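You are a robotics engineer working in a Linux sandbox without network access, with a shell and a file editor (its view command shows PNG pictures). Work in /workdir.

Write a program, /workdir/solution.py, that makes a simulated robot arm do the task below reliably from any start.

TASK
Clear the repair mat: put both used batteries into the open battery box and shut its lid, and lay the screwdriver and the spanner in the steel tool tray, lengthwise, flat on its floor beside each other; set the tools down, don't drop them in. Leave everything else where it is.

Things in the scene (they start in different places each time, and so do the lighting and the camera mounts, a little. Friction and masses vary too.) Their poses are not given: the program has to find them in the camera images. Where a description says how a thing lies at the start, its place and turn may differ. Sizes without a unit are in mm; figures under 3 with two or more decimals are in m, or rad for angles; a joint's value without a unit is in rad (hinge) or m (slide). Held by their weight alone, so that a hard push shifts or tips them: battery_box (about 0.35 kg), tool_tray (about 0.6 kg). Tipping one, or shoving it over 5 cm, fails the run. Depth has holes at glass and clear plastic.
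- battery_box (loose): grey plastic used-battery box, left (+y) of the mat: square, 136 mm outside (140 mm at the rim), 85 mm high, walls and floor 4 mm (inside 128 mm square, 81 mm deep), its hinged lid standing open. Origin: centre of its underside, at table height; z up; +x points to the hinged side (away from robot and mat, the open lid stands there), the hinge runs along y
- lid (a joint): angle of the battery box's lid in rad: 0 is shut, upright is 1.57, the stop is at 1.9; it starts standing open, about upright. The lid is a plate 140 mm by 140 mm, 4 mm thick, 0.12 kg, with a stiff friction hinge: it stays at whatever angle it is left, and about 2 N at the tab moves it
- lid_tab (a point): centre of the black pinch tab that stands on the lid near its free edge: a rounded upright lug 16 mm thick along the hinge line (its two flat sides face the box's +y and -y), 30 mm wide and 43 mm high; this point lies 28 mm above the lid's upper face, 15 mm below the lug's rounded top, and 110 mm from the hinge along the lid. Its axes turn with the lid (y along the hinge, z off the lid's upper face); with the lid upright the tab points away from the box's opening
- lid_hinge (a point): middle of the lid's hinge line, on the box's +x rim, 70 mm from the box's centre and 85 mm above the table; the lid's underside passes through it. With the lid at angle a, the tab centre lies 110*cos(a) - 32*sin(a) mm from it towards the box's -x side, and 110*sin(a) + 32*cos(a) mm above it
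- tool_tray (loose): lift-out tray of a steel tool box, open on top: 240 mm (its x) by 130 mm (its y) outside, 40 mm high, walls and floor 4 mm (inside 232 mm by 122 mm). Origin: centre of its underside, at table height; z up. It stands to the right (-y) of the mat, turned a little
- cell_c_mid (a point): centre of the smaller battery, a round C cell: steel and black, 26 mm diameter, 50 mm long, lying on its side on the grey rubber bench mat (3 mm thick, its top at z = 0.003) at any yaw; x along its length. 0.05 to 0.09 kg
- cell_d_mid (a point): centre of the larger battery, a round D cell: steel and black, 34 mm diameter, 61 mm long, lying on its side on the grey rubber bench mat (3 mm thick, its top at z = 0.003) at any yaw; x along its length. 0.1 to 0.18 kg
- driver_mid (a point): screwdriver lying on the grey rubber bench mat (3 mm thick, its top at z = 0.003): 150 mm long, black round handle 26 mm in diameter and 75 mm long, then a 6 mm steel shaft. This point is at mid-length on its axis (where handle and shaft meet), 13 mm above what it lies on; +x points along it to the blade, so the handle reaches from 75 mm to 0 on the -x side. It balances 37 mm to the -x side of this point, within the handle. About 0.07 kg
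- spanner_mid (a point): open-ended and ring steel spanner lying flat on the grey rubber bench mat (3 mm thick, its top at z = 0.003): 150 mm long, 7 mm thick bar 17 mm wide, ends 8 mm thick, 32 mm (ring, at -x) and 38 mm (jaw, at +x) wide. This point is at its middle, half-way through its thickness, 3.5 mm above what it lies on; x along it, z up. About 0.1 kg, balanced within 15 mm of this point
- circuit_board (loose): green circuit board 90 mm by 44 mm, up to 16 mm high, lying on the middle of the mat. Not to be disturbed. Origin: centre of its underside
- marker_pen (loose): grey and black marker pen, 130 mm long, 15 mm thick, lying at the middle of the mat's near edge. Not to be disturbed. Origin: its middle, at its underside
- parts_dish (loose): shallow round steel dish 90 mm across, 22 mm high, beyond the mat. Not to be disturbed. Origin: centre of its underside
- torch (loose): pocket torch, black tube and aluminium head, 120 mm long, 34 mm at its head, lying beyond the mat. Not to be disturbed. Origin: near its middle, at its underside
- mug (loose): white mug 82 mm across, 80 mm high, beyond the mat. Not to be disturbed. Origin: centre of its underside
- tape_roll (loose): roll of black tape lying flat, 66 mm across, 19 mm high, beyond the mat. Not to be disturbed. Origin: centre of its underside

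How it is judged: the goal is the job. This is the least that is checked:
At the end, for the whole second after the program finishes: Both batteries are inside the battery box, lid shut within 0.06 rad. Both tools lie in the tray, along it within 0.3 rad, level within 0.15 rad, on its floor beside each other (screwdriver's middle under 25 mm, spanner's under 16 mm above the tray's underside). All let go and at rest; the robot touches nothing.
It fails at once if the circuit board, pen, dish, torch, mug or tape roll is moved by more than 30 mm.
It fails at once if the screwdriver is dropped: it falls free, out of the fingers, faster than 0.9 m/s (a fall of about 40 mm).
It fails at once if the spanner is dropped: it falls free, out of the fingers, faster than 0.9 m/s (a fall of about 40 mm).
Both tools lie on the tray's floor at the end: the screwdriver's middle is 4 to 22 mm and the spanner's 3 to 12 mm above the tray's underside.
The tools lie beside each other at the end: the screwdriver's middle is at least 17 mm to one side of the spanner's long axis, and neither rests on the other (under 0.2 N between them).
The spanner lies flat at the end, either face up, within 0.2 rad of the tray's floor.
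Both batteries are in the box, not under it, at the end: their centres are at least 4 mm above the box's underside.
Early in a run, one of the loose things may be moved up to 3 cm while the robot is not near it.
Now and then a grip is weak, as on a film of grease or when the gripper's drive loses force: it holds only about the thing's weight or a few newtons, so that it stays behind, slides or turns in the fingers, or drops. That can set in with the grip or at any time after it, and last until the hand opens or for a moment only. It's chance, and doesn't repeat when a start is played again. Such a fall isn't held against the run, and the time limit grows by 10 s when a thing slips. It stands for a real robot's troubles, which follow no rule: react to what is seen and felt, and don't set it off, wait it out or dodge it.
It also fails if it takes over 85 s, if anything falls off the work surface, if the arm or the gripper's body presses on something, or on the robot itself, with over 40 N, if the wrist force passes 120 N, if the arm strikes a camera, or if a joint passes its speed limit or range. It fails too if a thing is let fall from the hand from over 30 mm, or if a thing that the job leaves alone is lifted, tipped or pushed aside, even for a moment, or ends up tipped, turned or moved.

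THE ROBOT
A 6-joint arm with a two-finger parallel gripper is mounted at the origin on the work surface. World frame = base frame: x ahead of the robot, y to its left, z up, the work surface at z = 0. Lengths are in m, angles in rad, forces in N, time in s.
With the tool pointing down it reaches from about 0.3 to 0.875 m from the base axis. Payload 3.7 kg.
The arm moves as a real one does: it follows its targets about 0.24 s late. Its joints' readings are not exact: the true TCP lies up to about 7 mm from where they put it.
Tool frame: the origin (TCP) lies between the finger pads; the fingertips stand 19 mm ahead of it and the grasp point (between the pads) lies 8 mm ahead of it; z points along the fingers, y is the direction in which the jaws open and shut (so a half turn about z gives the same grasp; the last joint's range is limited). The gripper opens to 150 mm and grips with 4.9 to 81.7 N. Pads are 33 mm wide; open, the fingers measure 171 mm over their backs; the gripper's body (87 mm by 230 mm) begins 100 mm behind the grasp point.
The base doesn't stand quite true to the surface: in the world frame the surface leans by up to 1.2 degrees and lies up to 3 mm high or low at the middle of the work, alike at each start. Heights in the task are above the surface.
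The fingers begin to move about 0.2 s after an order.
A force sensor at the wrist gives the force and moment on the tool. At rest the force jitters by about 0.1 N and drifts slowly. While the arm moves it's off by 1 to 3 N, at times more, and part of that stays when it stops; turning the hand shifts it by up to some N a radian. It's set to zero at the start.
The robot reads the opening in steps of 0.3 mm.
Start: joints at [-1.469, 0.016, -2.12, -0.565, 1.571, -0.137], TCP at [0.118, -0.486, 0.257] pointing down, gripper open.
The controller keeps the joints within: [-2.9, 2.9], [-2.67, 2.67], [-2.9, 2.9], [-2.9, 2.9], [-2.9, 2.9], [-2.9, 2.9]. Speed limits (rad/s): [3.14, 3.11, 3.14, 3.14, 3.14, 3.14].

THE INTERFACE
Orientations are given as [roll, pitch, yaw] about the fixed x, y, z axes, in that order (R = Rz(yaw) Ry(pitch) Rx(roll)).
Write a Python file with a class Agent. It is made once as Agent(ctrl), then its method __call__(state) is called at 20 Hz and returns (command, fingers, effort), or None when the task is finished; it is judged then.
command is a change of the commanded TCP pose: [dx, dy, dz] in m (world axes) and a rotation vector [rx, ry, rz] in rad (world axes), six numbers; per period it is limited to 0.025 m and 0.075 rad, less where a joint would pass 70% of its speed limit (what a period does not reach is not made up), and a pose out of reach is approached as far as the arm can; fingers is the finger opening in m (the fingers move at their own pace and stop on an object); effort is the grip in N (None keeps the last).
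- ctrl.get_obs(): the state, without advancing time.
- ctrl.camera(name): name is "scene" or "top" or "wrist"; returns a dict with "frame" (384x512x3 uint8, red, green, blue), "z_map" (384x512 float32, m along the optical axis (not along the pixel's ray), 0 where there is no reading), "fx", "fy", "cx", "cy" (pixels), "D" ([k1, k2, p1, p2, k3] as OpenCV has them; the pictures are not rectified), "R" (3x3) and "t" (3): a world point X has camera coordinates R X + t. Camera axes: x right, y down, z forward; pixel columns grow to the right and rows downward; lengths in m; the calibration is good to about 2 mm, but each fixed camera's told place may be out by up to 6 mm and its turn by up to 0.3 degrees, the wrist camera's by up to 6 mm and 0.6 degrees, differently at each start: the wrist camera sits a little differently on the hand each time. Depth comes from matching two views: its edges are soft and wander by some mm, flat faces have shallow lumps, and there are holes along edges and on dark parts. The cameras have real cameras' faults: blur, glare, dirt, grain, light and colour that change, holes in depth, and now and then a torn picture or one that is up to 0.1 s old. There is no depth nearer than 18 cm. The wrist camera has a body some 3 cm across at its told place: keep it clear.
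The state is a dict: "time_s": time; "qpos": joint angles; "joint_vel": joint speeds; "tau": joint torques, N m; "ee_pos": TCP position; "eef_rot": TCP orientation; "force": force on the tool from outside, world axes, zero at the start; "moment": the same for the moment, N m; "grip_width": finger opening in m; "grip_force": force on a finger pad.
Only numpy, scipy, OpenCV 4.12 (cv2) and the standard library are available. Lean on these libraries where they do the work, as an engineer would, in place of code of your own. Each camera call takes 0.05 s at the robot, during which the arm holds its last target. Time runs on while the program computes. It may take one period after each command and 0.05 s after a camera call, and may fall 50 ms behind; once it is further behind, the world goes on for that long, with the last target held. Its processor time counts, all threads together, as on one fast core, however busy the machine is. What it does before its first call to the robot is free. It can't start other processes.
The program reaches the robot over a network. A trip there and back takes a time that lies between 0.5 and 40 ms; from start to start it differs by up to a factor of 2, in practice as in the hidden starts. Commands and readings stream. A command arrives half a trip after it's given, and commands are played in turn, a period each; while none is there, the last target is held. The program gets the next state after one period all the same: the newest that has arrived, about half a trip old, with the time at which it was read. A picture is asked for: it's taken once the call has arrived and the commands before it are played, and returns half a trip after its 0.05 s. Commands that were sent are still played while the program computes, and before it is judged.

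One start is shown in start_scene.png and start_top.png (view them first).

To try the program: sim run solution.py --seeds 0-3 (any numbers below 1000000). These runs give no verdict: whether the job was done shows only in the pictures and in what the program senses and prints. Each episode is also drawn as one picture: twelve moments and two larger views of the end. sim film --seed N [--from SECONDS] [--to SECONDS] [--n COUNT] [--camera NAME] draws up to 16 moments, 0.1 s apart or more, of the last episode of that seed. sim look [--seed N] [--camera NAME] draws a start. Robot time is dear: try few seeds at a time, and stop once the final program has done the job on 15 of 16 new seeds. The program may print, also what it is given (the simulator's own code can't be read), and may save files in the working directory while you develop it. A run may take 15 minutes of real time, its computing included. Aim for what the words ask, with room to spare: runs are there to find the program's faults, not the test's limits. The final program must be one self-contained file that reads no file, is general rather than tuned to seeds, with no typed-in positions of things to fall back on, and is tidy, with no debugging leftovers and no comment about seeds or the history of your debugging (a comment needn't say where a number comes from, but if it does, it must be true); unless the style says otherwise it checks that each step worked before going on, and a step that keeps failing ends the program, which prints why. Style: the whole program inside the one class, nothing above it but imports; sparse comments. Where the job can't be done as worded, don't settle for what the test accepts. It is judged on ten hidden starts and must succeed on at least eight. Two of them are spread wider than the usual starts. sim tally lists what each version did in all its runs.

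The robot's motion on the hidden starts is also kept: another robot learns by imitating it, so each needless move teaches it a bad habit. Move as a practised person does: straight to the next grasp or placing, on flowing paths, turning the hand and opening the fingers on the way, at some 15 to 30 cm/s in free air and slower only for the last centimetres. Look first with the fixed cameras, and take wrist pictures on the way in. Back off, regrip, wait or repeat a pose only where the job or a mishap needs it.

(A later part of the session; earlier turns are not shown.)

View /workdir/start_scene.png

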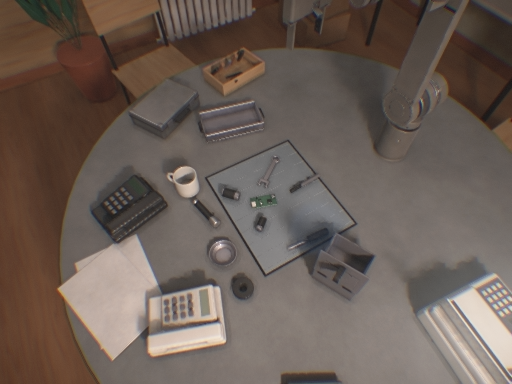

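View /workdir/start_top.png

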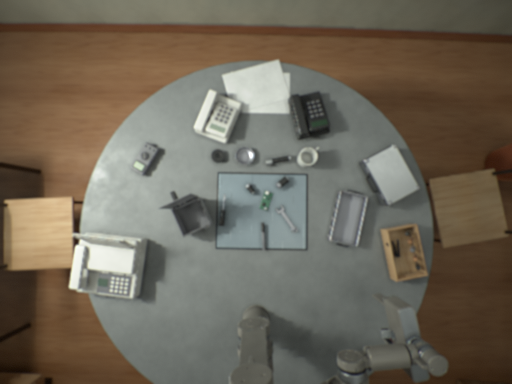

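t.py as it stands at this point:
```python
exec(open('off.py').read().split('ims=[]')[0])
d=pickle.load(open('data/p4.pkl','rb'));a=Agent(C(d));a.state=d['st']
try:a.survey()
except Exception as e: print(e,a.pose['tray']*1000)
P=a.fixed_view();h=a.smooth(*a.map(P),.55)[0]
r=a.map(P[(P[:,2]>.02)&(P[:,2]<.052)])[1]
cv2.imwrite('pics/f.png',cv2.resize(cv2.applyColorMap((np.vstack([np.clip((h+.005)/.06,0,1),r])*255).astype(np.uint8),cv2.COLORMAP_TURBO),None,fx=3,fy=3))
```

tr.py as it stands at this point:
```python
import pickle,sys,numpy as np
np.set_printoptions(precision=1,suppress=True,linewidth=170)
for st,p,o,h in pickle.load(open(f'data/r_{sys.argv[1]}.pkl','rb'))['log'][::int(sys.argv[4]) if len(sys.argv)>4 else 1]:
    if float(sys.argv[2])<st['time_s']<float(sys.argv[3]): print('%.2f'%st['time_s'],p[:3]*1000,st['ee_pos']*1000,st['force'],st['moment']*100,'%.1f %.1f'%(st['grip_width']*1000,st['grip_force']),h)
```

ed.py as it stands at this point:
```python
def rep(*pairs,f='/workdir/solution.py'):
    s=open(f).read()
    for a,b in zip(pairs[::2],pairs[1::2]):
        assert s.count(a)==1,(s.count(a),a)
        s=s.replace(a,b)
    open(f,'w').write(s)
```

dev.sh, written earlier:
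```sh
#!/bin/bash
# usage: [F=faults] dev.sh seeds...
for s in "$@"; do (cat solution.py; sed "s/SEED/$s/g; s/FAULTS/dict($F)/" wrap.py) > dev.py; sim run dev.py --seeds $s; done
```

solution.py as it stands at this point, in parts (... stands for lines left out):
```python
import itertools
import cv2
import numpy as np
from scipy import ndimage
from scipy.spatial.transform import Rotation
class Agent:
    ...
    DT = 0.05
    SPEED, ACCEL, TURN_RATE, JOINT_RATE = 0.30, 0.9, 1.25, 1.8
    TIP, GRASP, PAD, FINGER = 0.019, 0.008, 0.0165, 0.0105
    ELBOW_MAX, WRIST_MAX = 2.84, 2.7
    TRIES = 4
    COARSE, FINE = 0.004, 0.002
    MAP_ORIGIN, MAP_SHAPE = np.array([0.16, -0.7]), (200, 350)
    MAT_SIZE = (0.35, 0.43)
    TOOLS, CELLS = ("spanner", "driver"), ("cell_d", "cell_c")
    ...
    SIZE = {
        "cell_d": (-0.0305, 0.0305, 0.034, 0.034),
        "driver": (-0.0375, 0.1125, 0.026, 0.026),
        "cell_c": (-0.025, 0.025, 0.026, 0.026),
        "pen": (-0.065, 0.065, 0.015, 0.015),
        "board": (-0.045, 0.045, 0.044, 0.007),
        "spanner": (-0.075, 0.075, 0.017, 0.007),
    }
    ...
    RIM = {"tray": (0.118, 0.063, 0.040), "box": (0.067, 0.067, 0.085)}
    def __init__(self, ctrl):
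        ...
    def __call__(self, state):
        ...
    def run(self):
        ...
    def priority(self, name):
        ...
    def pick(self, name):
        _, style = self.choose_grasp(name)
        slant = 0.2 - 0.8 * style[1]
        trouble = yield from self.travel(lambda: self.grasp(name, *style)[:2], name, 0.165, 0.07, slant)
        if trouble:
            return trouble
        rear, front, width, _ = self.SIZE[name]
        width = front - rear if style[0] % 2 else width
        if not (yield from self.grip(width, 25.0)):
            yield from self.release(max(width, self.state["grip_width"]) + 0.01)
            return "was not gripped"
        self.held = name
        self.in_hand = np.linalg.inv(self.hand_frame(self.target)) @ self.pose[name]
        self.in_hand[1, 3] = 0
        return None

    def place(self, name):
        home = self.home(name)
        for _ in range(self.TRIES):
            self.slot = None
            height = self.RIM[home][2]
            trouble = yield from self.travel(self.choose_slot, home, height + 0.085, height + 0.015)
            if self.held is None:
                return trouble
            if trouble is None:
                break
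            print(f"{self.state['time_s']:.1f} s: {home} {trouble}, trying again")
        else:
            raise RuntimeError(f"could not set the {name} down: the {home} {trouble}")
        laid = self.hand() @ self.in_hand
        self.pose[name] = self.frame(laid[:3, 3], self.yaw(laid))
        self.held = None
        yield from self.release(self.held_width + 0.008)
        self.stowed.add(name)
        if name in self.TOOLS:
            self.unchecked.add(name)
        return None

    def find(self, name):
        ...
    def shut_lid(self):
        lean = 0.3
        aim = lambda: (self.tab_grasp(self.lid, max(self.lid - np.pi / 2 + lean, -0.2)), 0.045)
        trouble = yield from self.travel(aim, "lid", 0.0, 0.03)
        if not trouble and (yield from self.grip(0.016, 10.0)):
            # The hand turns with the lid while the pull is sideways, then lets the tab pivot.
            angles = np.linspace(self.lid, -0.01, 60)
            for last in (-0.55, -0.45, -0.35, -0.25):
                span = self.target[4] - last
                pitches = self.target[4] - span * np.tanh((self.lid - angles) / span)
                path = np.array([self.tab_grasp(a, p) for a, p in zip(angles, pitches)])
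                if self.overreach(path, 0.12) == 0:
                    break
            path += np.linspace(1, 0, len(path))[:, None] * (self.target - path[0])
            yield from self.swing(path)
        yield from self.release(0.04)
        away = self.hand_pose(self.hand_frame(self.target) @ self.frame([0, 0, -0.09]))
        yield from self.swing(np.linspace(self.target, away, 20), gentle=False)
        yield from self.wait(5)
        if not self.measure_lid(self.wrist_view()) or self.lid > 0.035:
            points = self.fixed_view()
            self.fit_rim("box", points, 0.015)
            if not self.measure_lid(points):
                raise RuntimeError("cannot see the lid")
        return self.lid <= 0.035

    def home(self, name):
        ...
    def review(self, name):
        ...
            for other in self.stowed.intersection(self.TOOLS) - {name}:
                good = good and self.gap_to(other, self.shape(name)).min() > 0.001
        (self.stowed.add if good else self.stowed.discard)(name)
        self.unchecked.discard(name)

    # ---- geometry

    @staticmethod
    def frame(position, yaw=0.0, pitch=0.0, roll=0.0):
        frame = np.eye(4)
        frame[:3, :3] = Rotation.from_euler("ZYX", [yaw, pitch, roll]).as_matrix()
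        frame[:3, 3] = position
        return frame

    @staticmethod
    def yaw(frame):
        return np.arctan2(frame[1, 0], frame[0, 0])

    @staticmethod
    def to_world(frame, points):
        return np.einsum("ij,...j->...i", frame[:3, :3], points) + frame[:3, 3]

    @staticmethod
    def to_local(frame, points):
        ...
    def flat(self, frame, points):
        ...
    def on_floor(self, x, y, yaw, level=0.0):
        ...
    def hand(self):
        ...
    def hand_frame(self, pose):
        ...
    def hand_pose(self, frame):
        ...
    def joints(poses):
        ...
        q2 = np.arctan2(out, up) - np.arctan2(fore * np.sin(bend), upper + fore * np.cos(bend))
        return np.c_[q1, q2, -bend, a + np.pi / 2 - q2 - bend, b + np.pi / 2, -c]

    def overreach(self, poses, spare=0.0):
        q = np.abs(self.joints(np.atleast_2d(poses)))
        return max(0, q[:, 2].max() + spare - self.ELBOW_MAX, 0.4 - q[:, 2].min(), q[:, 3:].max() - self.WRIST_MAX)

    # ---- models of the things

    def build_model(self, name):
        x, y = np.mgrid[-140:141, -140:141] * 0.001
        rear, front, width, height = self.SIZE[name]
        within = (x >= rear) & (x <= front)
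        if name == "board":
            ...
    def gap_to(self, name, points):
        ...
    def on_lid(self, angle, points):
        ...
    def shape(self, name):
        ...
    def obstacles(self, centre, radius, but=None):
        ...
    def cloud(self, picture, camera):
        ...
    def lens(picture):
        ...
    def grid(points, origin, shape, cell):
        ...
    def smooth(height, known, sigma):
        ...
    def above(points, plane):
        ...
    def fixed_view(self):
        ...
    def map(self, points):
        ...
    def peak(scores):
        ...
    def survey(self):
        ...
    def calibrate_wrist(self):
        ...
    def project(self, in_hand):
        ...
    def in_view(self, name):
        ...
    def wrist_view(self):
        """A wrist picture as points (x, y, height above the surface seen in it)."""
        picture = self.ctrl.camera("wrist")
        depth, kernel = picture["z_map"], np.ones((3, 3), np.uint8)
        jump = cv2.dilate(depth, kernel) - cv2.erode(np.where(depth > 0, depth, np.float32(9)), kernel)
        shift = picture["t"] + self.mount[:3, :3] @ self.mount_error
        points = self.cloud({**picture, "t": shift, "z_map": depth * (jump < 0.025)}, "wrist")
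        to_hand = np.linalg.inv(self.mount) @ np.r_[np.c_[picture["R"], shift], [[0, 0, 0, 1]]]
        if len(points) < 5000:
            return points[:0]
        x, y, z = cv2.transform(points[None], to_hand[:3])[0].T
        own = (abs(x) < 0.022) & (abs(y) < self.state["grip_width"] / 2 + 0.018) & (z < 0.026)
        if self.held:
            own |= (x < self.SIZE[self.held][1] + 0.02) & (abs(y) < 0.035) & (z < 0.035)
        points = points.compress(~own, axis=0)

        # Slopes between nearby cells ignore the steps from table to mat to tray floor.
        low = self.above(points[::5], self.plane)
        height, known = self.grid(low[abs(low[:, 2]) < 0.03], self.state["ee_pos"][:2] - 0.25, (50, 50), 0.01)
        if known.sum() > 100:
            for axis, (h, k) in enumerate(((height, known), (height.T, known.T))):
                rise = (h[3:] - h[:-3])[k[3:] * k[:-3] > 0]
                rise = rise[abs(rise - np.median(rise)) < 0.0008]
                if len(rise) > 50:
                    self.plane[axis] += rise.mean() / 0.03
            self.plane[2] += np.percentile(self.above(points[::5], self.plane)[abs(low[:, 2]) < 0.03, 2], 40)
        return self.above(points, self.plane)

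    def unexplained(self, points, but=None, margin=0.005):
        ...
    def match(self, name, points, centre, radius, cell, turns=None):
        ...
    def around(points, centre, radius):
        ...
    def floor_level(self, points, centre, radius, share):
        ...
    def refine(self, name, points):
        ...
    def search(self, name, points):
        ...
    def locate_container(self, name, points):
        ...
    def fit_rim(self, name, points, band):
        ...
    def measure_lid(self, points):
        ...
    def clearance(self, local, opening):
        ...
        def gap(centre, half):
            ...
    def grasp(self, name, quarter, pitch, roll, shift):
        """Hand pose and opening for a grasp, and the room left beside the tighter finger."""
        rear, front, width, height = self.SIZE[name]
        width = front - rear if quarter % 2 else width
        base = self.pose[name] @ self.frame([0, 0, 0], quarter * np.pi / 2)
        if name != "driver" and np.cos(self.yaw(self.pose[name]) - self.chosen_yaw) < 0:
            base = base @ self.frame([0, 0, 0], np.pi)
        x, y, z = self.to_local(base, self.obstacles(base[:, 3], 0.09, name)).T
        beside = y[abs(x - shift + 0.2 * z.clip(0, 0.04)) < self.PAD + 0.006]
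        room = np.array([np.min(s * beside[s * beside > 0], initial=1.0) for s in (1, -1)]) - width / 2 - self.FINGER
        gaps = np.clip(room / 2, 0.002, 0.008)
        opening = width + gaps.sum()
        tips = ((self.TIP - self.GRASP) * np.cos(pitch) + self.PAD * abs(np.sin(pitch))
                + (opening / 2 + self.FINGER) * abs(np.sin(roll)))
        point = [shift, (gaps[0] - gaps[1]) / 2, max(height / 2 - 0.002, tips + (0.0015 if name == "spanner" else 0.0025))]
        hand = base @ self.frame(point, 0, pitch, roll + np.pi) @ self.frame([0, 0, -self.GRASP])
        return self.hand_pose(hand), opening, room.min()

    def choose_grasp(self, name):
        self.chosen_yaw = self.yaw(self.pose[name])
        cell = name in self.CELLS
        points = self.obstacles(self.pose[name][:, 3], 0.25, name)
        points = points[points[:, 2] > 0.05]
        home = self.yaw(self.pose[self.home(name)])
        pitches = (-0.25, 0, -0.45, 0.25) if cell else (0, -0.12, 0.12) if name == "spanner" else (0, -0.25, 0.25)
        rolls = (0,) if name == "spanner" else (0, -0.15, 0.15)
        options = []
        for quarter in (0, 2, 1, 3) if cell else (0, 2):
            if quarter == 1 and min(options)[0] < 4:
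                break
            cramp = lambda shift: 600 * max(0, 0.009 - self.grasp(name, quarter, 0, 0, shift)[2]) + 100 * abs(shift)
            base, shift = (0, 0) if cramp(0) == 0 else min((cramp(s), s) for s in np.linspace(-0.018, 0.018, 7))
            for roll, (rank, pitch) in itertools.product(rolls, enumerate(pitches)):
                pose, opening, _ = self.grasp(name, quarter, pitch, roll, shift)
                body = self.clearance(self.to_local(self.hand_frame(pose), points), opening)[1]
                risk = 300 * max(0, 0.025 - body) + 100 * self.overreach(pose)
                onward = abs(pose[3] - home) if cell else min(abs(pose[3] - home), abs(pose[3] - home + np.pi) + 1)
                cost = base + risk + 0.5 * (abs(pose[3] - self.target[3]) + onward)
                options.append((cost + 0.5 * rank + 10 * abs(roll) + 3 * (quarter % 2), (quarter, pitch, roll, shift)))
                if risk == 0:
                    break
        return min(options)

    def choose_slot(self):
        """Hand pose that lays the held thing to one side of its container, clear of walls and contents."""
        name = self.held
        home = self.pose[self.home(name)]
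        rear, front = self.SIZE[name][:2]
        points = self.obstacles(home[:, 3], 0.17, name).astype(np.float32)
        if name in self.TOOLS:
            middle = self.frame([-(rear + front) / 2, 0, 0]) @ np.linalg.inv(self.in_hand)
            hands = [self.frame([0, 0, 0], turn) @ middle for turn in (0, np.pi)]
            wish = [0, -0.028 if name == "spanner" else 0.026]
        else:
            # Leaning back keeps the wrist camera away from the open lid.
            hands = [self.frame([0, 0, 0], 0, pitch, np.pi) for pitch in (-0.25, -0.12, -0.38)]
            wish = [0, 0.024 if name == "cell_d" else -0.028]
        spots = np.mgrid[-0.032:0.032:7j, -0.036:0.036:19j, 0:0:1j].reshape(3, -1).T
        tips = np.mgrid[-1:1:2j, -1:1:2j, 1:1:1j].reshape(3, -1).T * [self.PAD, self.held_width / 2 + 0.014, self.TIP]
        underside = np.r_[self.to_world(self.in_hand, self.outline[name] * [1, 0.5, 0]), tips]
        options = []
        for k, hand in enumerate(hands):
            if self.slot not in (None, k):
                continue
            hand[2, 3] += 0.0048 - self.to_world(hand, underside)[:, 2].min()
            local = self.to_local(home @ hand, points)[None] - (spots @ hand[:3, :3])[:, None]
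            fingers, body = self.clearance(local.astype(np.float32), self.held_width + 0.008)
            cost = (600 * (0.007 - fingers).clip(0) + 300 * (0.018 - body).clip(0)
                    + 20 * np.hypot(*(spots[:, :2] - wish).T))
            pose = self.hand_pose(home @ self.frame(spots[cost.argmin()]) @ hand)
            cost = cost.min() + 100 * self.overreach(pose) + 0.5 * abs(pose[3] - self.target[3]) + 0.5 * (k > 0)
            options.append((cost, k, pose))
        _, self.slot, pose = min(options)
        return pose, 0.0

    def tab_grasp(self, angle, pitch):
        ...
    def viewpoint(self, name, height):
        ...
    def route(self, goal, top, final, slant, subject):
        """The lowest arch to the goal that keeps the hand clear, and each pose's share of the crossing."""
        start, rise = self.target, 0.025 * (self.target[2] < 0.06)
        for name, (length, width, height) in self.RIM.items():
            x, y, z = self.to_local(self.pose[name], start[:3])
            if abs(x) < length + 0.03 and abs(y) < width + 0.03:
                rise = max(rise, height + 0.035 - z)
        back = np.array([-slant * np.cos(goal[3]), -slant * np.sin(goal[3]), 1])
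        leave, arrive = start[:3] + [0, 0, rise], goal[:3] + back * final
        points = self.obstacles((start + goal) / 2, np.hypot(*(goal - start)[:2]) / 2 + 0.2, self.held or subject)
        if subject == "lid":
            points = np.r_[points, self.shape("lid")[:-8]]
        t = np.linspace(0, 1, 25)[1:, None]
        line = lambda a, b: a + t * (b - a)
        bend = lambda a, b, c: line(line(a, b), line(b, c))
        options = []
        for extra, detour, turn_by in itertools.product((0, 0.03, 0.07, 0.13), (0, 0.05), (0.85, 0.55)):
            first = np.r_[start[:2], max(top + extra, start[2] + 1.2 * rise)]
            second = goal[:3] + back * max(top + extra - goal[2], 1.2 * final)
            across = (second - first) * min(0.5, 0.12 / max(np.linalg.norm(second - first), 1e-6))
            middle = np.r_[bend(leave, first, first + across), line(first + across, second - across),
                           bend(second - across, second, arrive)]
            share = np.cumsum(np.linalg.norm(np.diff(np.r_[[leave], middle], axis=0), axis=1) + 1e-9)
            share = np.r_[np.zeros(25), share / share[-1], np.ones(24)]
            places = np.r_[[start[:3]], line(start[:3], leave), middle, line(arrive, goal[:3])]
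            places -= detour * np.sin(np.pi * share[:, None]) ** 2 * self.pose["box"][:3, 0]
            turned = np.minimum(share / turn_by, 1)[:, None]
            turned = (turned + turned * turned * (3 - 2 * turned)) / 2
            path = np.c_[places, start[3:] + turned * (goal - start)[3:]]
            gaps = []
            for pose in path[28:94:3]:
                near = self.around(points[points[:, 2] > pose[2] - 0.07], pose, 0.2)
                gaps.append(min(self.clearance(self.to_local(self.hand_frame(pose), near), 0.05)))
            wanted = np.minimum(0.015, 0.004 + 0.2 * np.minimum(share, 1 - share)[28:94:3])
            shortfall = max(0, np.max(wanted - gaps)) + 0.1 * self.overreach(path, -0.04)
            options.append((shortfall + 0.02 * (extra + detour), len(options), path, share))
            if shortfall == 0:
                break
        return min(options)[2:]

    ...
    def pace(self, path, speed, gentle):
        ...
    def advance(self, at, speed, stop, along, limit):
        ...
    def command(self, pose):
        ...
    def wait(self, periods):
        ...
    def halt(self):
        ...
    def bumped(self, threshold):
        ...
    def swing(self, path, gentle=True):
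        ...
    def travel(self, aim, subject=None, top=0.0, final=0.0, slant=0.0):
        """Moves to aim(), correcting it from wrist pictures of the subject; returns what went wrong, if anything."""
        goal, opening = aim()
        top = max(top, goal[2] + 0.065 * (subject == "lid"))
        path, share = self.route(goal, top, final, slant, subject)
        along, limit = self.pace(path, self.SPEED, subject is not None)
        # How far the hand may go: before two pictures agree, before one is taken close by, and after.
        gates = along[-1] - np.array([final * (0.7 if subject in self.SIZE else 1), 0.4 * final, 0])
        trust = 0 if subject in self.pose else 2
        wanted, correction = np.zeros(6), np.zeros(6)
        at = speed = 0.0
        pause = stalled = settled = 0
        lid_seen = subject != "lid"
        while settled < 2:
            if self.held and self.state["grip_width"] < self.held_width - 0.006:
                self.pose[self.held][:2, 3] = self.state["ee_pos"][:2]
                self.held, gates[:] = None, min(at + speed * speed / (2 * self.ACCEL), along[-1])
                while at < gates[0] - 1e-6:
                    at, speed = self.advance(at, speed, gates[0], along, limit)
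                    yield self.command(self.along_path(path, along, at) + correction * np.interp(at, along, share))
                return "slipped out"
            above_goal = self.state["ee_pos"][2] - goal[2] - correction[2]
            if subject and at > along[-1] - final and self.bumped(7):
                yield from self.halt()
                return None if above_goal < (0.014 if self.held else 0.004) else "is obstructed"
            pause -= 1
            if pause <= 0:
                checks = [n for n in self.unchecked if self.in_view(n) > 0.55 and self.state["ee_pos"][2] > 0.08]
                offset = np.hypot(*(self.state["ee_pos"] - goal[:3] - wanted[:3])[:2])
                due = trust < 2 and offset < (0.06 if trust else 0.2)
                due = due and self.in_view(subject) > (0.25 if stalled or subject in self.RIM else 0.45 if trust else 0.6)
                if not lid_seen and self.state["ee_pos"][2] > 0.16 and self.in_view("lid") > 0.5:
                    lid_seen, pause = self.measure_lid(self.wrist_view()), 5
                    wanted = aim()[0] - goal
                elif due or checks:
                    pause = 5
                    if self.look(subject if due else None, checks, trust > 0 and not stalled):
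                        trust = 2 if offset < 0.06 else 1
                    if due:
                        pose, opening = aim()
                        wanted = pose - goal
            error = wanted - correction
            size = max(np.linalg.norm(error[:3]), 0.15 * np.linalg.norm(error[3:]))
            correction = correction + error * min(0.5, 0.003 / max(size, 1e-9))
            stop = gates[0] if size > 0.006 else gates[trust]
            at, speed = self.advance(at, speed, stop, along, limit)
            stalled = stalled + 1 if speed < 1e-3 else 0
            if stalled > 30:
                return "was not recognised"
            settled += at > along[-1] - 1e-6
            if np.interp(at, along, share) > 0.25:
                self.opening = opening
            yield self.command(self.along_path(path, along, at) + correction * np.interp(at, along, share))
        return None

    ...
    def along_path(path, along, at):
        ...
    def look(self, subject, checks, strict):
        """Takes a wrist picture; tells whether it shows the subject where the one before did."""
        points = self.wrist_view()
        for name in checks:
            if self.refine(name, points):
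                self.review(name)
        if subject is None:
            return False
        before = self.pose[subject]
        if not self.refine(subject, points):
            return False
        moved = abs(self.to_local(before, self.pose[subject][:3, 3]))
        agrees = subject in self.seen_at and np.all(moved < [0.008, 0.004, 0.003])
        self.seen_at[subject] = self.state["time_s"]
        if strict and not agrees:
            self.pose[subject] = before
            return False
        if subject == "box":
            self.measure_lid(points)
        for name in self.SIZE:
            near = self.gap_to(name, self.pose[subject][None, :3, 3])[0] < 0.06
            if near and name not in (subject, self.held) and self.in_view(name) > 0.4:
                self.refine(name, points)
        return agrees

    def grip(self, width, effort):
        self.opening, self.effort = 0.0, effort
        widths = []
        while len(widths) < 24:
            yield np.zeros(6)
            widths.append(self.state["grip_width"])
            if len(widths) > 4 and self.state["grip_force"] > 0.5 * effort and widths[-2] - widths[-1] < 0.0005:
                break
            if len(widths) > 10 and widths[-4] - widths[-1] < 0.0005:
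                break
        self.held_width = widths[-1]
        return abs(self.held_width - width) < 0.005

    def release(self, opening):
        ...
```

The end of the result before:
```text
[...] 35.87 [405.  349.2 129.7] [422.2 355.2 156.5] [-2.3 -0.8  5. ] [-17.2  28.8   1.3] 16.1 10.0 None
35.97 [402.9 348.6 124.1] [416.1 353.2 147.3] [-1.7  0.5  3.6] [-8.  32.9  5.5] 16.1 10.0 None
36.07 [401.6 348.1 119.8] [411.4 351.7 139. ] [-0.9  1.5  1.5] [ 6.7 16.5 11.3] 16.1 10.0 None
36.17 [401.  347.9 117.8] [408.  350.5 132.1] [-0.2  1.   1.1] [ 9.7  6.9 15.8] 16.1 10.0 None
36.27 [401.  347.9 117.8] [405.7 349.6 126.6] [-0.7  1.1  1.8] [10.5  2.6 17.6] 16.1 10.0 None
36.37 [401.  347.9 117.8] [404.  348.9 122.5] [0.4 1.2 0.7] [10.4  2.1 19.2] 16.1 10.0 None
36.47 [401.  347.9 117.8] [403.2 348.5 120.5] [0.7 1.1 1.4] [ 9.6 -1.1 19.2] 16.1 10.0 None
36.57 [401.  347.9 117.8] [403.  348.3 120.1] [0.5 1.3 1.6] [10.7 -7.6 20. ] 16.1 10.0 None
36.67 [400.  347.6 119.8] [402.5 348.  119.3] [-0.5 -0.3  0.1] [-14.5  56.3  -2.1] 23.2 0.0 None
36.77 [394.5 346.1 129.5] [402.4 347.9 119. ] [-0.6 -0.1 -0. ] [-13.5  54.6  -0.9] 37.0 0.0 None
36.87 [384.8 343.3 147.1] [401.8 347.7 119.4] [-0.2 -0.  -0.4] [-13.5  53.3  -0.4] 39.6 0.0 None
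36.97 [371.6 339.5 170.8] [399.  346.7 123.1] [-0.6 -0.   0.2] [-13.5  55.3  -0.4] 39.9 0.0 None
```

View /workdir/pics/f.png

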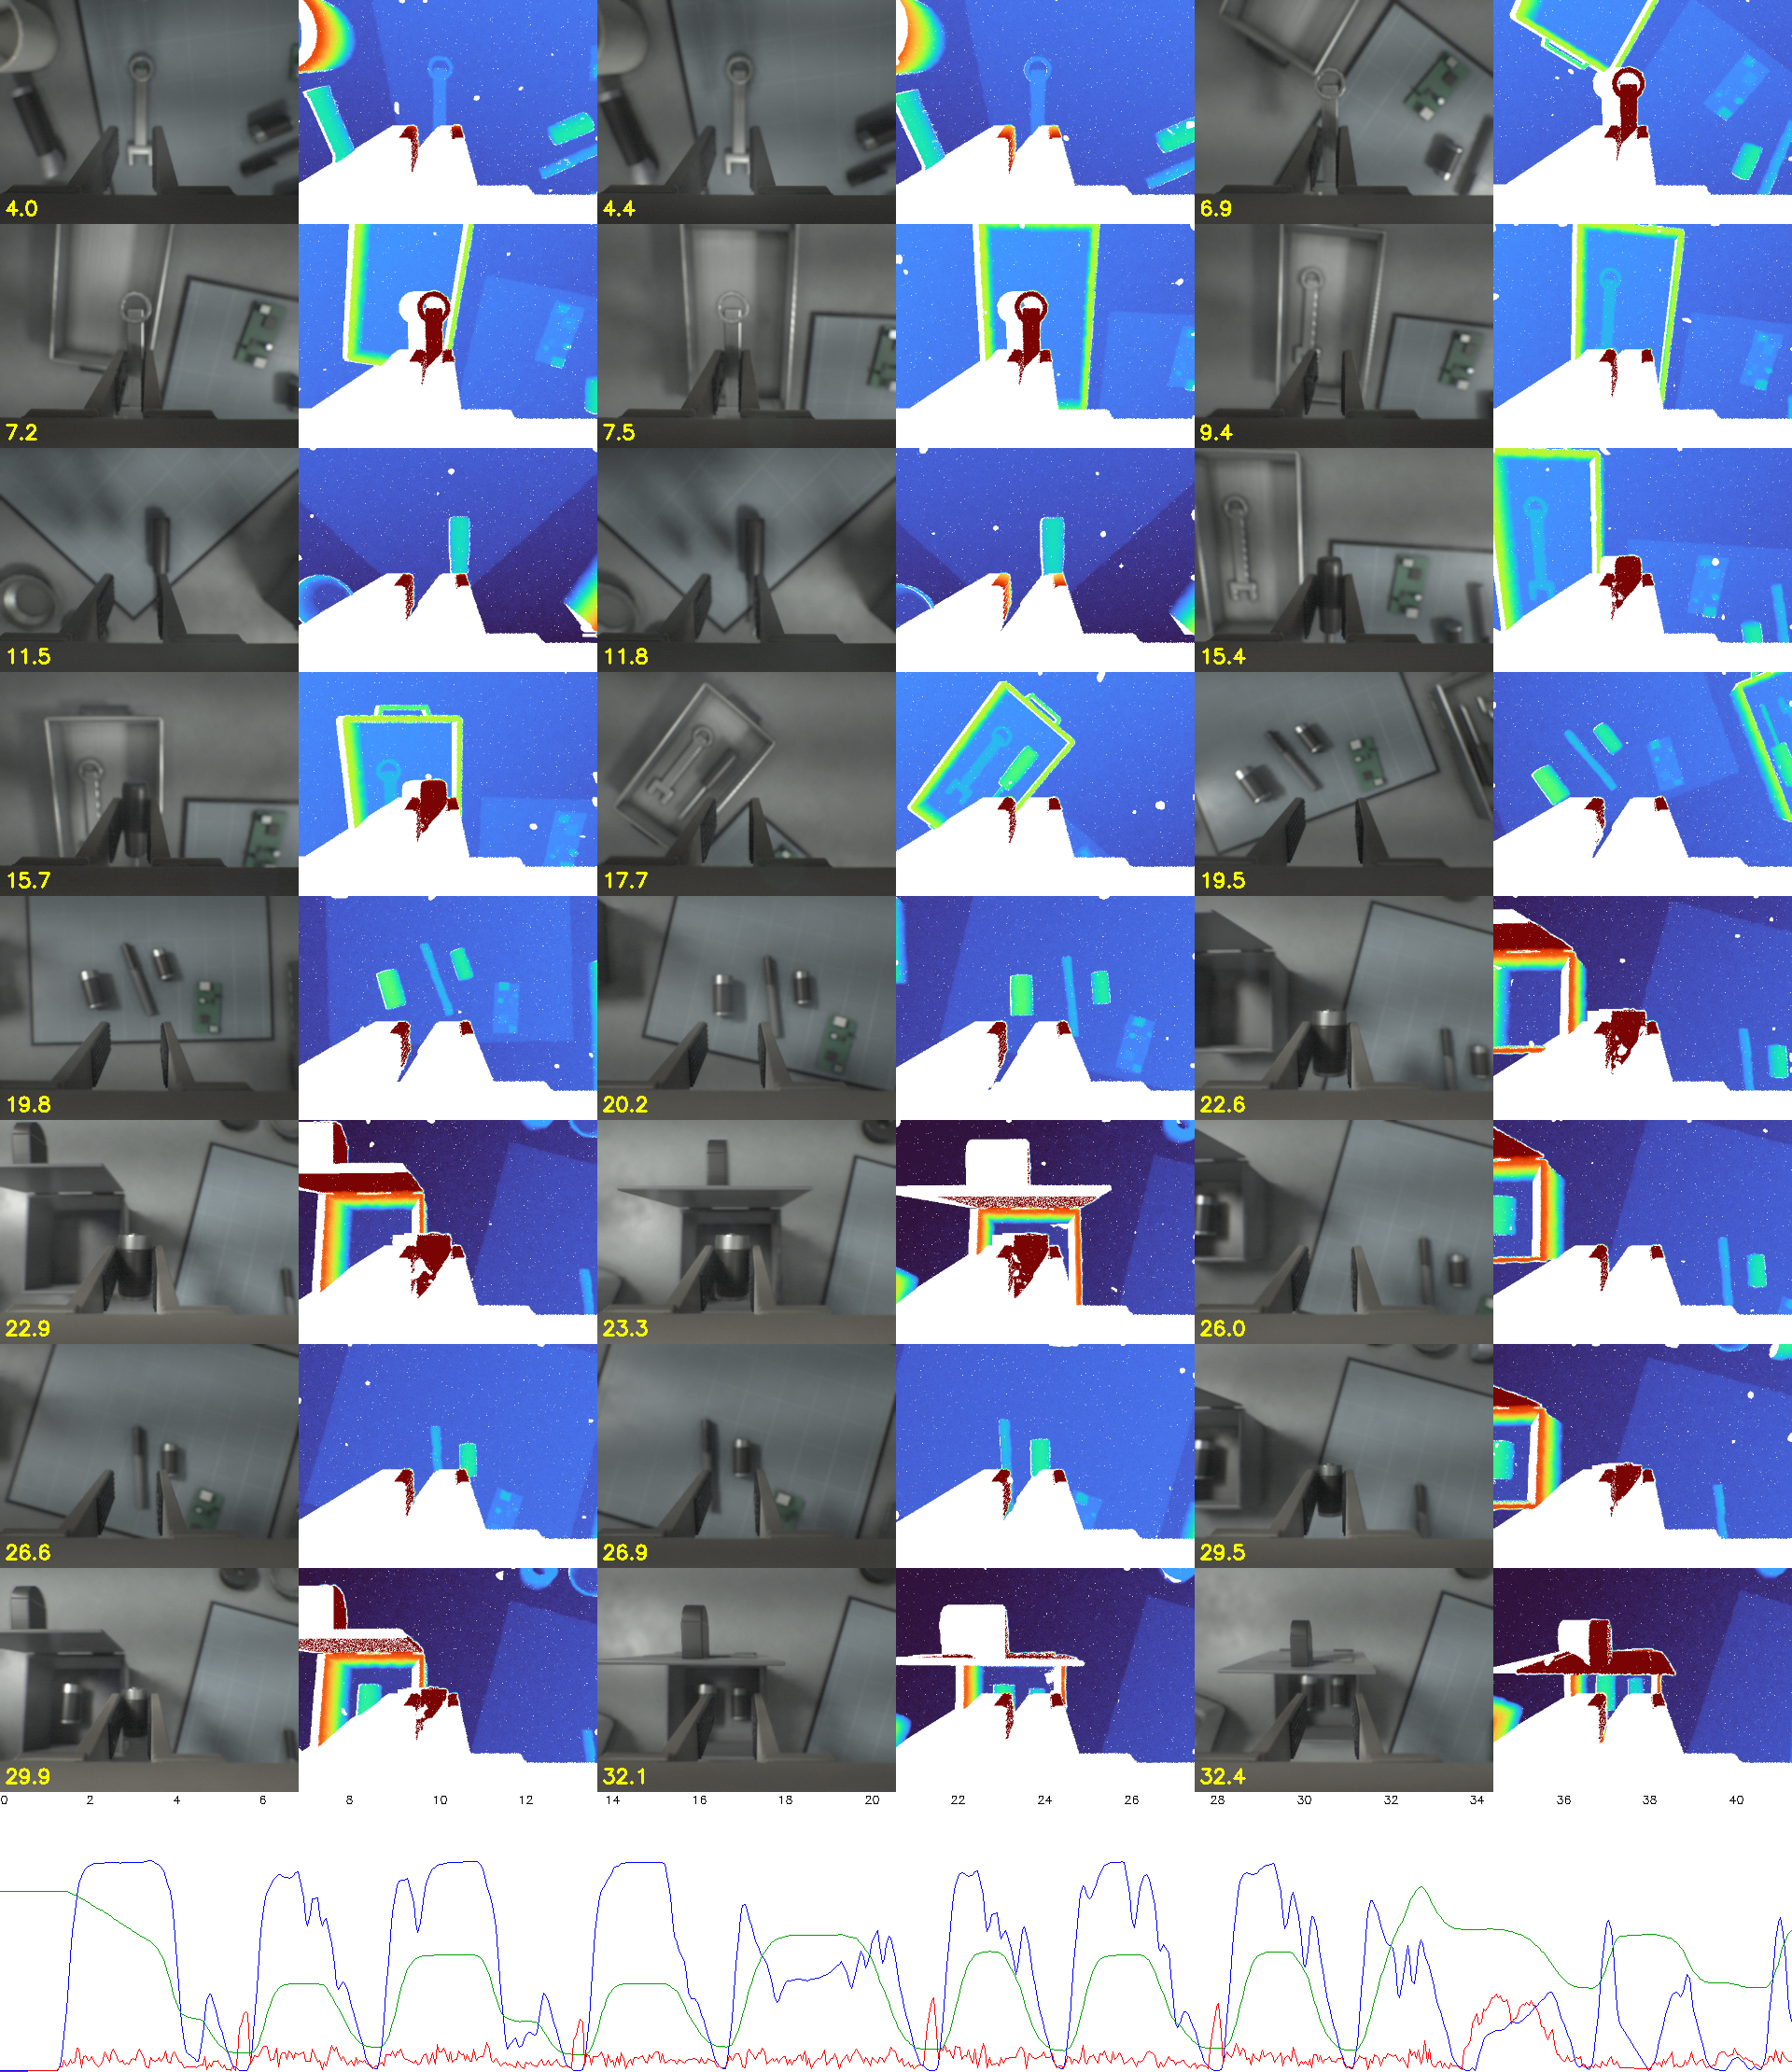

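```bash
cd /workdir; cat > t.py <<'E'
import pickle,numpy as np
from solution import Agent
np.set_printoptions(precision=2,suppress=True,linewidth=170)
L=pickle.load(open('data/r_19.pkl','rb'))['log'];T=np.array([l[1] for l in L]);q=Agent.joints(T);t=np.array([l[0]['time_s'] for l in L])
dq=abs(np.diff(q,axis=0))*20;print(dq.max(0),t[dq.argmax(0)],q.min(0),t[q.argmin(0)],q.max(0),np.min([l[0]['qpos'] for l in L],0))
for i,l in enumerate(L):
    if i>10 and np.all(T[i]==T[i-7]) and i+1<len(L) and np.any(T[i]!=T[i+1]): print(t[i],(l[0]['qpos']-q[i])*1000)
E
python3 t.py; python3 tr.py 19 5.3 7 2
```

```text
[0.92 1.93 1.38 1.97 0.34 1.16] [25.95 20.07 32.33 19.98 38.43 16.93] [-1.47 -0.24 -2.91 -2.51  1.35 -0.64] [ 0.   18.97 20.02 21.01 37.17 26.76] [ 0.73  1.06 -1.6  -0.29  1.71  2.52] [-1.47 -0.24 -2.89 -2.49  1.35 -0.63]
5.5417 [ 0.31 -2.11  0.36  1.81 -0.73  0.16]
13.275 [ 0.08 -2.41  1.11  3.13 -0.33  0.04]
21.4583 [ -0.24 -15.41   2.1   16.97  -0.54  -0.14]
28.0417 [  0.86 -11.53   2.77  13.76  -0.57   0.79]
33.8667 [-0.98  0.2   6.72  6.12  0.68 -0.84]
36.6167 [-2.46 -9.76  3.5  12.88  1.68 -1.94]
39.7333 [-1.53 -4.26  4.37  8.36  0.57 -1.6 ]
40.5833 [-2.51 -4.67  5.37 12.41  0.96 -1.87]
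5.39 [632.5 -78.3  24.9] [632.5 -78.1  26.5] [ 0.5 -0.3 -0.1] [ 1.7 -0.7  0.3] 31.6 0.0 None
5.49 [632.5 -78.3  24.9] [632.6 -78.3  26.1] [-2.   0.2  1. ] [12.4 61.2 -0. ] 17.9 1.3 None
5.59 [632.5 -78.3  27.2] [632.7 -78.3  26. ] [-3.8  1.2  5.3] [28.  99.1 -1.1] 16.1 25.0 spanner
5.69 [632.5 -78.3  38.4] [632.7 -78.3  26. ] [-4.9  1.2  6.8] [ 32.8 125.4  -0.7] 16.1 25.0 spanner
5.79 [632.1 -78.6  58.6] [632.6 -78.3  26.1] [-0.2  0.  -1. ] [ 1.5 -1.2 -0.7] 16.1 25.0 spanner
5.89 [626.  -84.7  85.5] [631.1 -78.1  29.4] [-1.   1.1 -1.7] [ 1.8  0.6 -0.5] 16.1 25.0 spanner
5.99 [611.  -99.7 106.4] [630.4 -78.3  41.2] [-0.8  1.  -1.8] [ 4.5 -0.8  0.3] 16.1 25.0 spanner
6.09 [ 591.6 -119.2  117.9] [629.1 -81.3  61. ] [ 1.  -0.3 -3.4] [ 8.8 -7.6  0.7] 16.1 25.0 spanner
6.19 [ 570.8 -140.   123.3] [623.2 -89.7  83.7] [ 1.7  1.5 -2.4] [ 9.  -8.5  0.2] 16.1 25.0 spanner
6.29 [ 550.6 -160.2  124.9] [ 610.4 -103.6  102.2] [-0.4 -0.6 -1.5] [ 7.1 -5.1 -0. ] 16.1 25.0 spanner
6.39 [ 531.1 -179.7  125. ] [ 593.2 -121.2  114.3] [ 0.2 -3.3 -0.7] [ 4.2 -0.1 -0.1] 16.1 25.0 spanner
6.49 [ 511.7 -199.2  125. ] [ 573.5 -140.3  120.5] [ 1.1  1.5 -0.9] [ 2.5  3.1 -0.6] 16.1 25.0 spanner
6.59 [ 491.9 -219.   125. ] [ 553.7 -159.8  123.4] [-2.   1.5  0.6] [ 1.3  2.2 -0.4] 16.1 25.0 spanner
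6.69 [ 471.2 -239.7  125. ] [ 534.  -179.2  124.6] [ 1.6  0.3 -2.3] [ 1.7  1.4 -0.5] 16.1 25.0 spanner
6.79 [ 450.  -260.9  125. ] [ 514.3 -198.8  125.1] [ 0.8 -1.5 -0.5] [ 2.5  1.4 -0.1] 16.1 25.0 spanner
6.89 [ 426.9 -282.8  125.6] [ 494.2 -218.9  125.3] [-1.   0.1 -2.2] [ 2.6  1.4 -0. ] 16.1 25.0 spanner
```

```bash
cd /workdir; python3 - <<'E'
from ed import rep
rep('slant = 0.2 - 0.8 * style[1]','slant = self.SLANT - 0.3 * style[1]',
'''    TRIES = 4
''','''    SLANT = 0.38  # coming in from behind keeps a thing in the wrist camera's view
    TRIES = 4
''',
'abs(x - shift + 0.2 * z.clip(0, 0.04)) < self.PAD + 0.006','abs(x - shift + self.SLANT * z.clip(0, 0.09) / 2) < self.PAD + 0.004 + self.SLANT * z.clip(0, 0.09) / 2',
'laid = self.hand() @ self.in_hand','laid = self.hand_frame(self.target) @ self.in_hand',
'''                risk = 300 * max(0, 0.025 - body) + 100 * self.overreach(pose)
                onward = abs(pose[3] - home) if cell else min(abs(pose[3] - home), abs(pose[3] - home + np.pi) + 1)
                cost = base + risk + 0.5 * (abs(pose[3] - self.target[3]) + onward)
''','''                risk = 300 * max(0, 0.025 - body) + 100 * self.overreach(self.column(pose))
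                cost = base + risk + 0.5 * (abs(pose[3] - self.target[3]) + abs(pose[3] - home))
                cost -= 0.1 * np.cos(pose[3] - np.arctan2(*(pose - self.target)[1::-1]))
''',
'''    # ---- models of''','''    @staticmethod
    def column(pose):
        return np.linspace(pose, pose + [0, 0, 0.13, 0, 0, 0], 4)

    # ---- models of''',
'''            middle = self.frame([-(rear + front) / 2, 0, 0]) @ np.linalg.inv(self.in_hand)
            hands = [self.frame([0, 0, 0], turn) @ middle for turn in (0, np.pi)]
''','''            middle = self.frame([-(rear + front) / 2, 0, 0]) @ np.linalg.inv(self.in_hand)
            hands = [self.frame([0, 0, 0], np.pi * (middle[0, 0] < 0)) @ middle]
''',
'cost.min() + 100 * self.overreach(pose) + 0.5 * abs(pose[3] - self.target[3]) + 0.5 * (k > 0)','cost.min() + 100 * self.overreach(self.column(pose)) + 0.5 * (k > 0)',
'''        back = np.array([-slant * np.cos(goal[3]), -slant * np.sin(goal[3]), 1])
        leave, arrive = start[:3] + [0, 0, rise], goal[:3] + back * final
''','''        outward = np.r_[(start + goal)[:2] / np.hypot(*(start + goal)[:2]), 0]
''',
'''        for extra, detour, turn_by in itertools.product((0, 0.03, 0.07, 0.13), (0, 0.05), (0.85, 0.55)):
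''','''        price = lambda way: way[0] + abs(way[1]) + 0.06 * (slant - way[2]) - 0.01 * way[3]
        ways = itertools.product((0, 0.03, 0.07, 0.13), (0, 0.04, 0.09, -0.05), {slant, 0.3 * slant}, (0.85, 0.55))
        for way in sorted(ways, key=price):
            extra, detour, lean, turn_by = way
            back = np.array([-lean * np.cos(goal[3]), -lean * np.sin(goal[3]), 1])
            leave, arrive = start[:3] + [0, 0, rise], goal[:3] + back * final
''',
'places -= detour * np.sin(np.pi * share[:, None]) ** 2 * self.pose["box"][:3, 0]','places += detour * np.sin(np.pi * share[:, None]) ** 2 * outward',
'''            gaps = []
''','''            strain = 0.3 * max(0, self.overreach(path, -0.02) - self.overreach(path[[0, -1]], -0.02))
            if options and strain > min(options)[0]:
                continue
            gaps = []
''',
'max(0, np.max(wanted - gaps)) + 0.1 * self.overreach(path, -0.04)','max(0, np.max(wanted - gaps)) + strain',
'''0.02 * (extra + detour), len(options), path, share))
            if shortfall == 0:''','''0.04 * price(way), len(options), path, share))
            if min(options)[0] <= 0.04 * price(way):''',
'- 0.01 * way[3]','+ 0.01 * (1 - way[3])',
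'np.linspace(self.lid, -0.01, 60)','np.linspace(self.lid, -0.075, 60)',
'self.grip(0.016, 10.0)','self.grip(0.016, 8.0)',
'self.lid > 0.035','self.lid > 0.025','self.lid <= 0.035','self.lid <= 0.025',
'''(0.25 if stalled or subject in self.RIM else 0.45 if trust else 0.6)''','(0.25 if stalled or subject in self.RIM else 0.4)',
'self.in_view(name) > 0.4:','self.in_view(name) > 0.25:',
'''        self.held_width = widths[-1]
''','''        self.held_width = widths[-1]
        if np.linalg.norm(self.state["ee_pos"] - self.target[:3]) > 0.003:
            self.target = self.hand_pose(self.hand())  # the controller cut a command short
''',
'(0.0015 if name == "spanner" else 0.0025)','(0.001 if name == "spanner" else 0.002)',
'own = (abs(x) < 0.022) & (abs(y) < self.state["grip_width"] / 2 + 0.018) & (z < 0.026)','own = (abs(x) < 0.02) & (abs(y) < self.state["grip_width"] / 2 + 0.018) & (z < 0.035)')
E
./dev.sh 0 4 8 11; cat data/r_0.txt
```

```text
seed 0: ran (38.72 s, 0.58 s of it while the program computed)
  peaks (forces smoothed over 0.04 s; joint_speed as a share of its limit): {'wrist_N': 10.67, 'joint_speed': 0.56}
  printed:
    Done: tools in the tray, batteries in the box, lid shut.
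seed 0 drawn, picture: /workdir/pics/film_8_0.png
1 run
seed 4: ran (45.14 s, 0.74 s of it while the program computed)
  peaks (forces smoothed over 0.04 s; joint_speed as a share of its limit): {'wrist_N': 17.8, 'joint_speed': 0.56}
  printed:
    5.9 s: spanner slipped out, looking for it again
    16.9 s: driver slipped out, looking for it again
    Done: tools in the tray, batteries in the box, lid shut.
seed 4 drawn, picture: /workdir/pics/film_9_4.png
1 run
seed 8: ran (17.79 s, 0.54 s of it while the program computed)
  peaks (forces smoothed over 0.04 s; joint_speed as a share of its limit): {'wrist_N': 18.09, 'joint_speed': 0.25}
  printed:
    5.5 s: spanner slipped out, looking for it again
    8.8 s: spanner slipped out, looking for it again
    12.1 s: spanner slipped out, looking for it again
    15.4 s: spanner slipped out, looking for it again
    Stopped: could not put the spanner away in 4 tries
seed 8 drawn, picture: /workdir/pics/film_10_8.png
1 run
seed 11: ran (36.61 s, 0.63 s of it while the program computed)
  peaks (forces smoothed over 0.04 s; joint_speed as a share of its limit): {'wrist_N': 13.44, 'joint_speed': 0.56}
  printed:
    Done: tools in the tray, batteries in the box, lid shut.
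seed 11 drawn, picture: /workdir/pics/film_11_11.png
1 run
 0.00    lid True 1.572687351860621
 0.00 survey cell_d [ 622.  -175.6 4788. ] (0.93, 1.0)
 0.00 survey driver [ 465.8  165.6 3147.4] (0.96, 1.0)
 0.00 survey cell_c [ 474.  -189.  2693.6] (0.9, 1.0)
 0.00 survey pen [ 444.1  -48.7 2939.3] (0.84, 1.0)
 0.00 survey board [ 518.9   10.3 6152.3] (0.66, 1.0)
 0.00 survey spanner [ 634.6   87.1 3270.2] (0.87, 1.0)
 0.00 survey board [ 518.9   10.3 6152.3] (0.66, 1.0)
 0.00 travel ('spanner', 0.165, 0.07, 0.38) [634.7  87.5  23.6 128.6   5.3 -15.2]
 3.61    see spanner True view 0.75 [10.7 -5.2  0.1] yaw -3.009 (0.9, 0.76) hand [-138.2 -129.1  182. ]
 3.94    see spanner True view 0.92 [-1.8  1.6 -1. ] yaw -3.015 (0.87, 0.98) hand [-90.2 -64.4 167.9]
 4.28    see spanner True view 0.84 [-0.5  1.2 -0.7] yaw -3.012 (0.9, 0.99) hand [-50.7 -16.5 133.4]
 5.01  end None [626.2  88.6  22.1 129.4  12.7  -2.5] open 33.0
 5.46  grip True 15.8 err [ 0.1  0.1  1.4  0.4 -2.1 -0.3] [-5.7 -1.8  5.2]
 5.46 travel ('tray', 0.125, 0.055) [ 598.3 -372.3   32.   166.4    5.9  -15. ]
 7.01    see tray True view 0.36 [-1.8  3.8 -2.8] yaw 0.178  hand [ 20.4 154.7 123.2]
 7.34    see tray True view 0.52 [-0.7 -0.2  0.8] yaw 0.174  hand [ 15.   72.8 120.9]
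 7.67    see tray True view 0.46 [-1.3 -1.6  1. ] yaw 0.170  hand [ 10.    3.6 105.4]
 8.35  end None [ 594.5 -371.3   30.6  170.4   10.1   -0.7] open 0.0
 8.65  release err [ 0.3 -0.2  1.7  0.2 -1.3 -0.7] [-2.6 -2.1 -0.3] [array([  0. , -28. ,  24.8])]
 8.65 travel ('driver', 0.165, 0.07, 0.38) [465.9 166.   23.9   5.8   3.4 -15.8]
 9.65    see spanner True view 0.57 [-1.3 -1.2 -1.2] yaw -2.967 (0.91, 0.99) hand [-26.7  77.2 150.7]
 9.65    review spanner True [  1.3 -26.8   3.6] -3.14
10.82    see driver True view 0.34 [10.9  0.6  1.5] yaw 3.129 (0.96, 0.94) hand [   9.  -146.   161.5]
11.15    see driver True view 0.48 [-0.9 -0.9 -1.4] yaw -3.136 (0.98, 0.92) hand [-18.1 -69.5 158.4]
11.47    see driver True view 0.48 [-0.3  0.6 -0.9] yaw -3.142 (0.97, 0.96) hand [-28.8 -12.5 124.1]
12.15  end None [456.3 165.4  23.2   0.   10.3  -4.1] open 42.0
12.60  grip True 24.4 err [ 0.1 -0.   1.3  0.1 -2.2  0.4] [-6.3 -1.5  8. ]
12.60 travel ('tray', 0.125, 0.055) [ 622.6 -313.7   31.2  170.4   10.1   -0.7]
14.25    see tray True view 0.29 [ 3.2  2.8 -2.8] yaw 0.177  hand [-33.  216.1 123.8]
14.82    see tray True view 0.50 [-1.7 -1.5  2. ] yaw 0.173  hand [ 19.7  78.4 112.7]
14.82    see spanner True view 0.27 [-0.1  0.8 -0.1] yaw -2.971 (0.92, 1.0) hand [ 14.9 106.8 108.4]
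15.56  end None [ 623.8 -312.1   30.3  172.5   10.5   -1.3] open 0.0
15.86  release err [ 0.3 -0.2  1.7  0.1 -1.2 -0.7] [-2.5 -1.5 -0.1] [array([37.5, 24. , 25.8])]
15.86 travel ('cell_d', 0.165, 0.07, 0.455) [ 622.2 -177.2   32.3 1645.3 -234.5    4.7]
16.46    see cell_d True view 0.52 [-2.7 -6.   0.2] yaw -1.414 (0.97, 0.98) hand [   8.8 -138.5   78.9]
16.79    see cell_d True view 1.00 [-2.8 -0.  -0.3] yaw -1.397 (0.97, 1.0) hand [   9.  -136.5  122.3]
17.73    see cell_d True view 1.00 [ 2.   1.  -1.3] yaw -1.403 (0.97, 1.0) hand [  5.1 -57.3 133. ]
18.46  end None [ 617.4 -174.    31.  1734.9 -238.5   15.5] open 50.0
18.91  grip True 33.7 err [ 0.4 -0.7  1.4 -0.   0.2 -1.3] [-4.6 -4.1  5.9]
18.91 travel ('box', 0.17, 0.1) [ 465.3  365.9   26.   260.2 -242.7  -14.9]
20.86    see box True view 0.30 [-4.8 11.4  0. ] yaw 0.284  hand [  55.2 -170.6  174.1]
20.86    lid True 1.5910062010696304
21.19    see box True view 0.43 [ 0.3 -0.8 -1.2] yaw 0.283  hand [ 30.1 -88.5 175.3]
21.19    lid True 1.5871648592955903
21.52    see box True view 0.42 [ 0.7  2.2 -0.9] yaw 0.268  hand [  5.4 -14.2 165.2]
21.52    lid True 1.59464135140462
22.41  end None [ 458.3  377.1   23.9  270.  -234.3   -6.1] open 0.0
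22.71  release err [ 0.4  0.1  2.1 -0.1 -2.   0.4] [-2.2 -1.6 -0.2] [array([-0. , 24. , 29.3])]
22.71 travel ('cell_c', 0.165, 0.07, 0.455) [ 472.3 -187.8   33.  -443.9 -253.8  -16.2]
24.76    see cell_c True view 1.00 [ 5.1 -1.8 -2.6] yaw 2.610 (0.96, 0.98) hand [-37.4 191.4 159.7]
25.09    see cell_c True view 1.00 [0.5 0.1 0.8] yaw 2.664 (0.98, 1.0) hand [-42.9 109.3 157.3]
25.42    see cell_c True view 1.00 [ 0.8 -0.3  0.6] yaw 2.677 (0.97, 1.0) hand [-39.6  42.8 133. ]
26.19  end None [ 467.4 -183.4   31.8 -463.1 -248.1   -6.8] open 42.0
26.64  grip True 25.6 err [ 0.1 -0.1  1.2  0.1 -2.1 -0.2] [-4.9  1.4  5.1]
26.64 travel ('box', 0.17, 0.1) [ 472.1  326.9   24.3  270.  -234.3   -6.1]
27.29    see driver False view 0.57 [0. 0. 0.] yaw -2.969 (0.56, 0.92) hand [-154.2  138.7   96.6]
27.62    see driver True view 0.85 [20.1 -2.6 -1.4] yaw -2.932 (0.74, 0.94) hand [-133.   193.6  151.8]
27.62    review driver True [17.4 26.6  3.2] -3.10
28.69    see box True view 0.26 [-0.6 -0.4  2.2] yaw 0.280  hand [   8.8 -183.4  174.2]
28.69    lid False 1.59464135140462
28.69    see cell_d True view 0.35 [2.5 2.5 1.8] yaw -2.915 (0.86, 0.88) hand [  14.5 -204.5  169.9]
29.12    see box True view 0.49 [-0.2 -1.3 -1.3] yaw 0.279  hand [  4.3 -76.5 168.1]
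29.12    lid True 1.5851430873858645
29.12    see cell_d True view 0.50 [-0.1 -4.4 -1.3] yaw -2.871 (0.96, 0.99) hand [  11.1 -103.2  163.9]
30.24  end None [ 472.1  325.2   25.1  279.9 -234.8   -5.2] open 0.0
30.54  release err [ 0.3 -0.1  1.9 -0.2 -1.6  0.1] [-2.4 -1.9 -0.2] [array([ -0. , -28. ,  29.3])]
30.54 travel ('lid', 0.0, 0.03) [568.7 382.8 196.2 277.  329.6  -5.3]
31.49    lid True 1.5871099693907975
32.88  end None [568.9 382.9 196.1 277.  331.6  -5.3] open 45.0
33.38  grip True 16.1 err [ 0.2  0.1  1.   0.  -1.8  0.5] [-2.8 -1.8  2.6]
36.52  release err [ 0.3 -0.3  0.7 -0.4 -0.2  0. ] [-1.7 -1.9 -1. ] [array([-46. ,   0. , 115.6])]
37.33    lid True -0.017374865315382737
```

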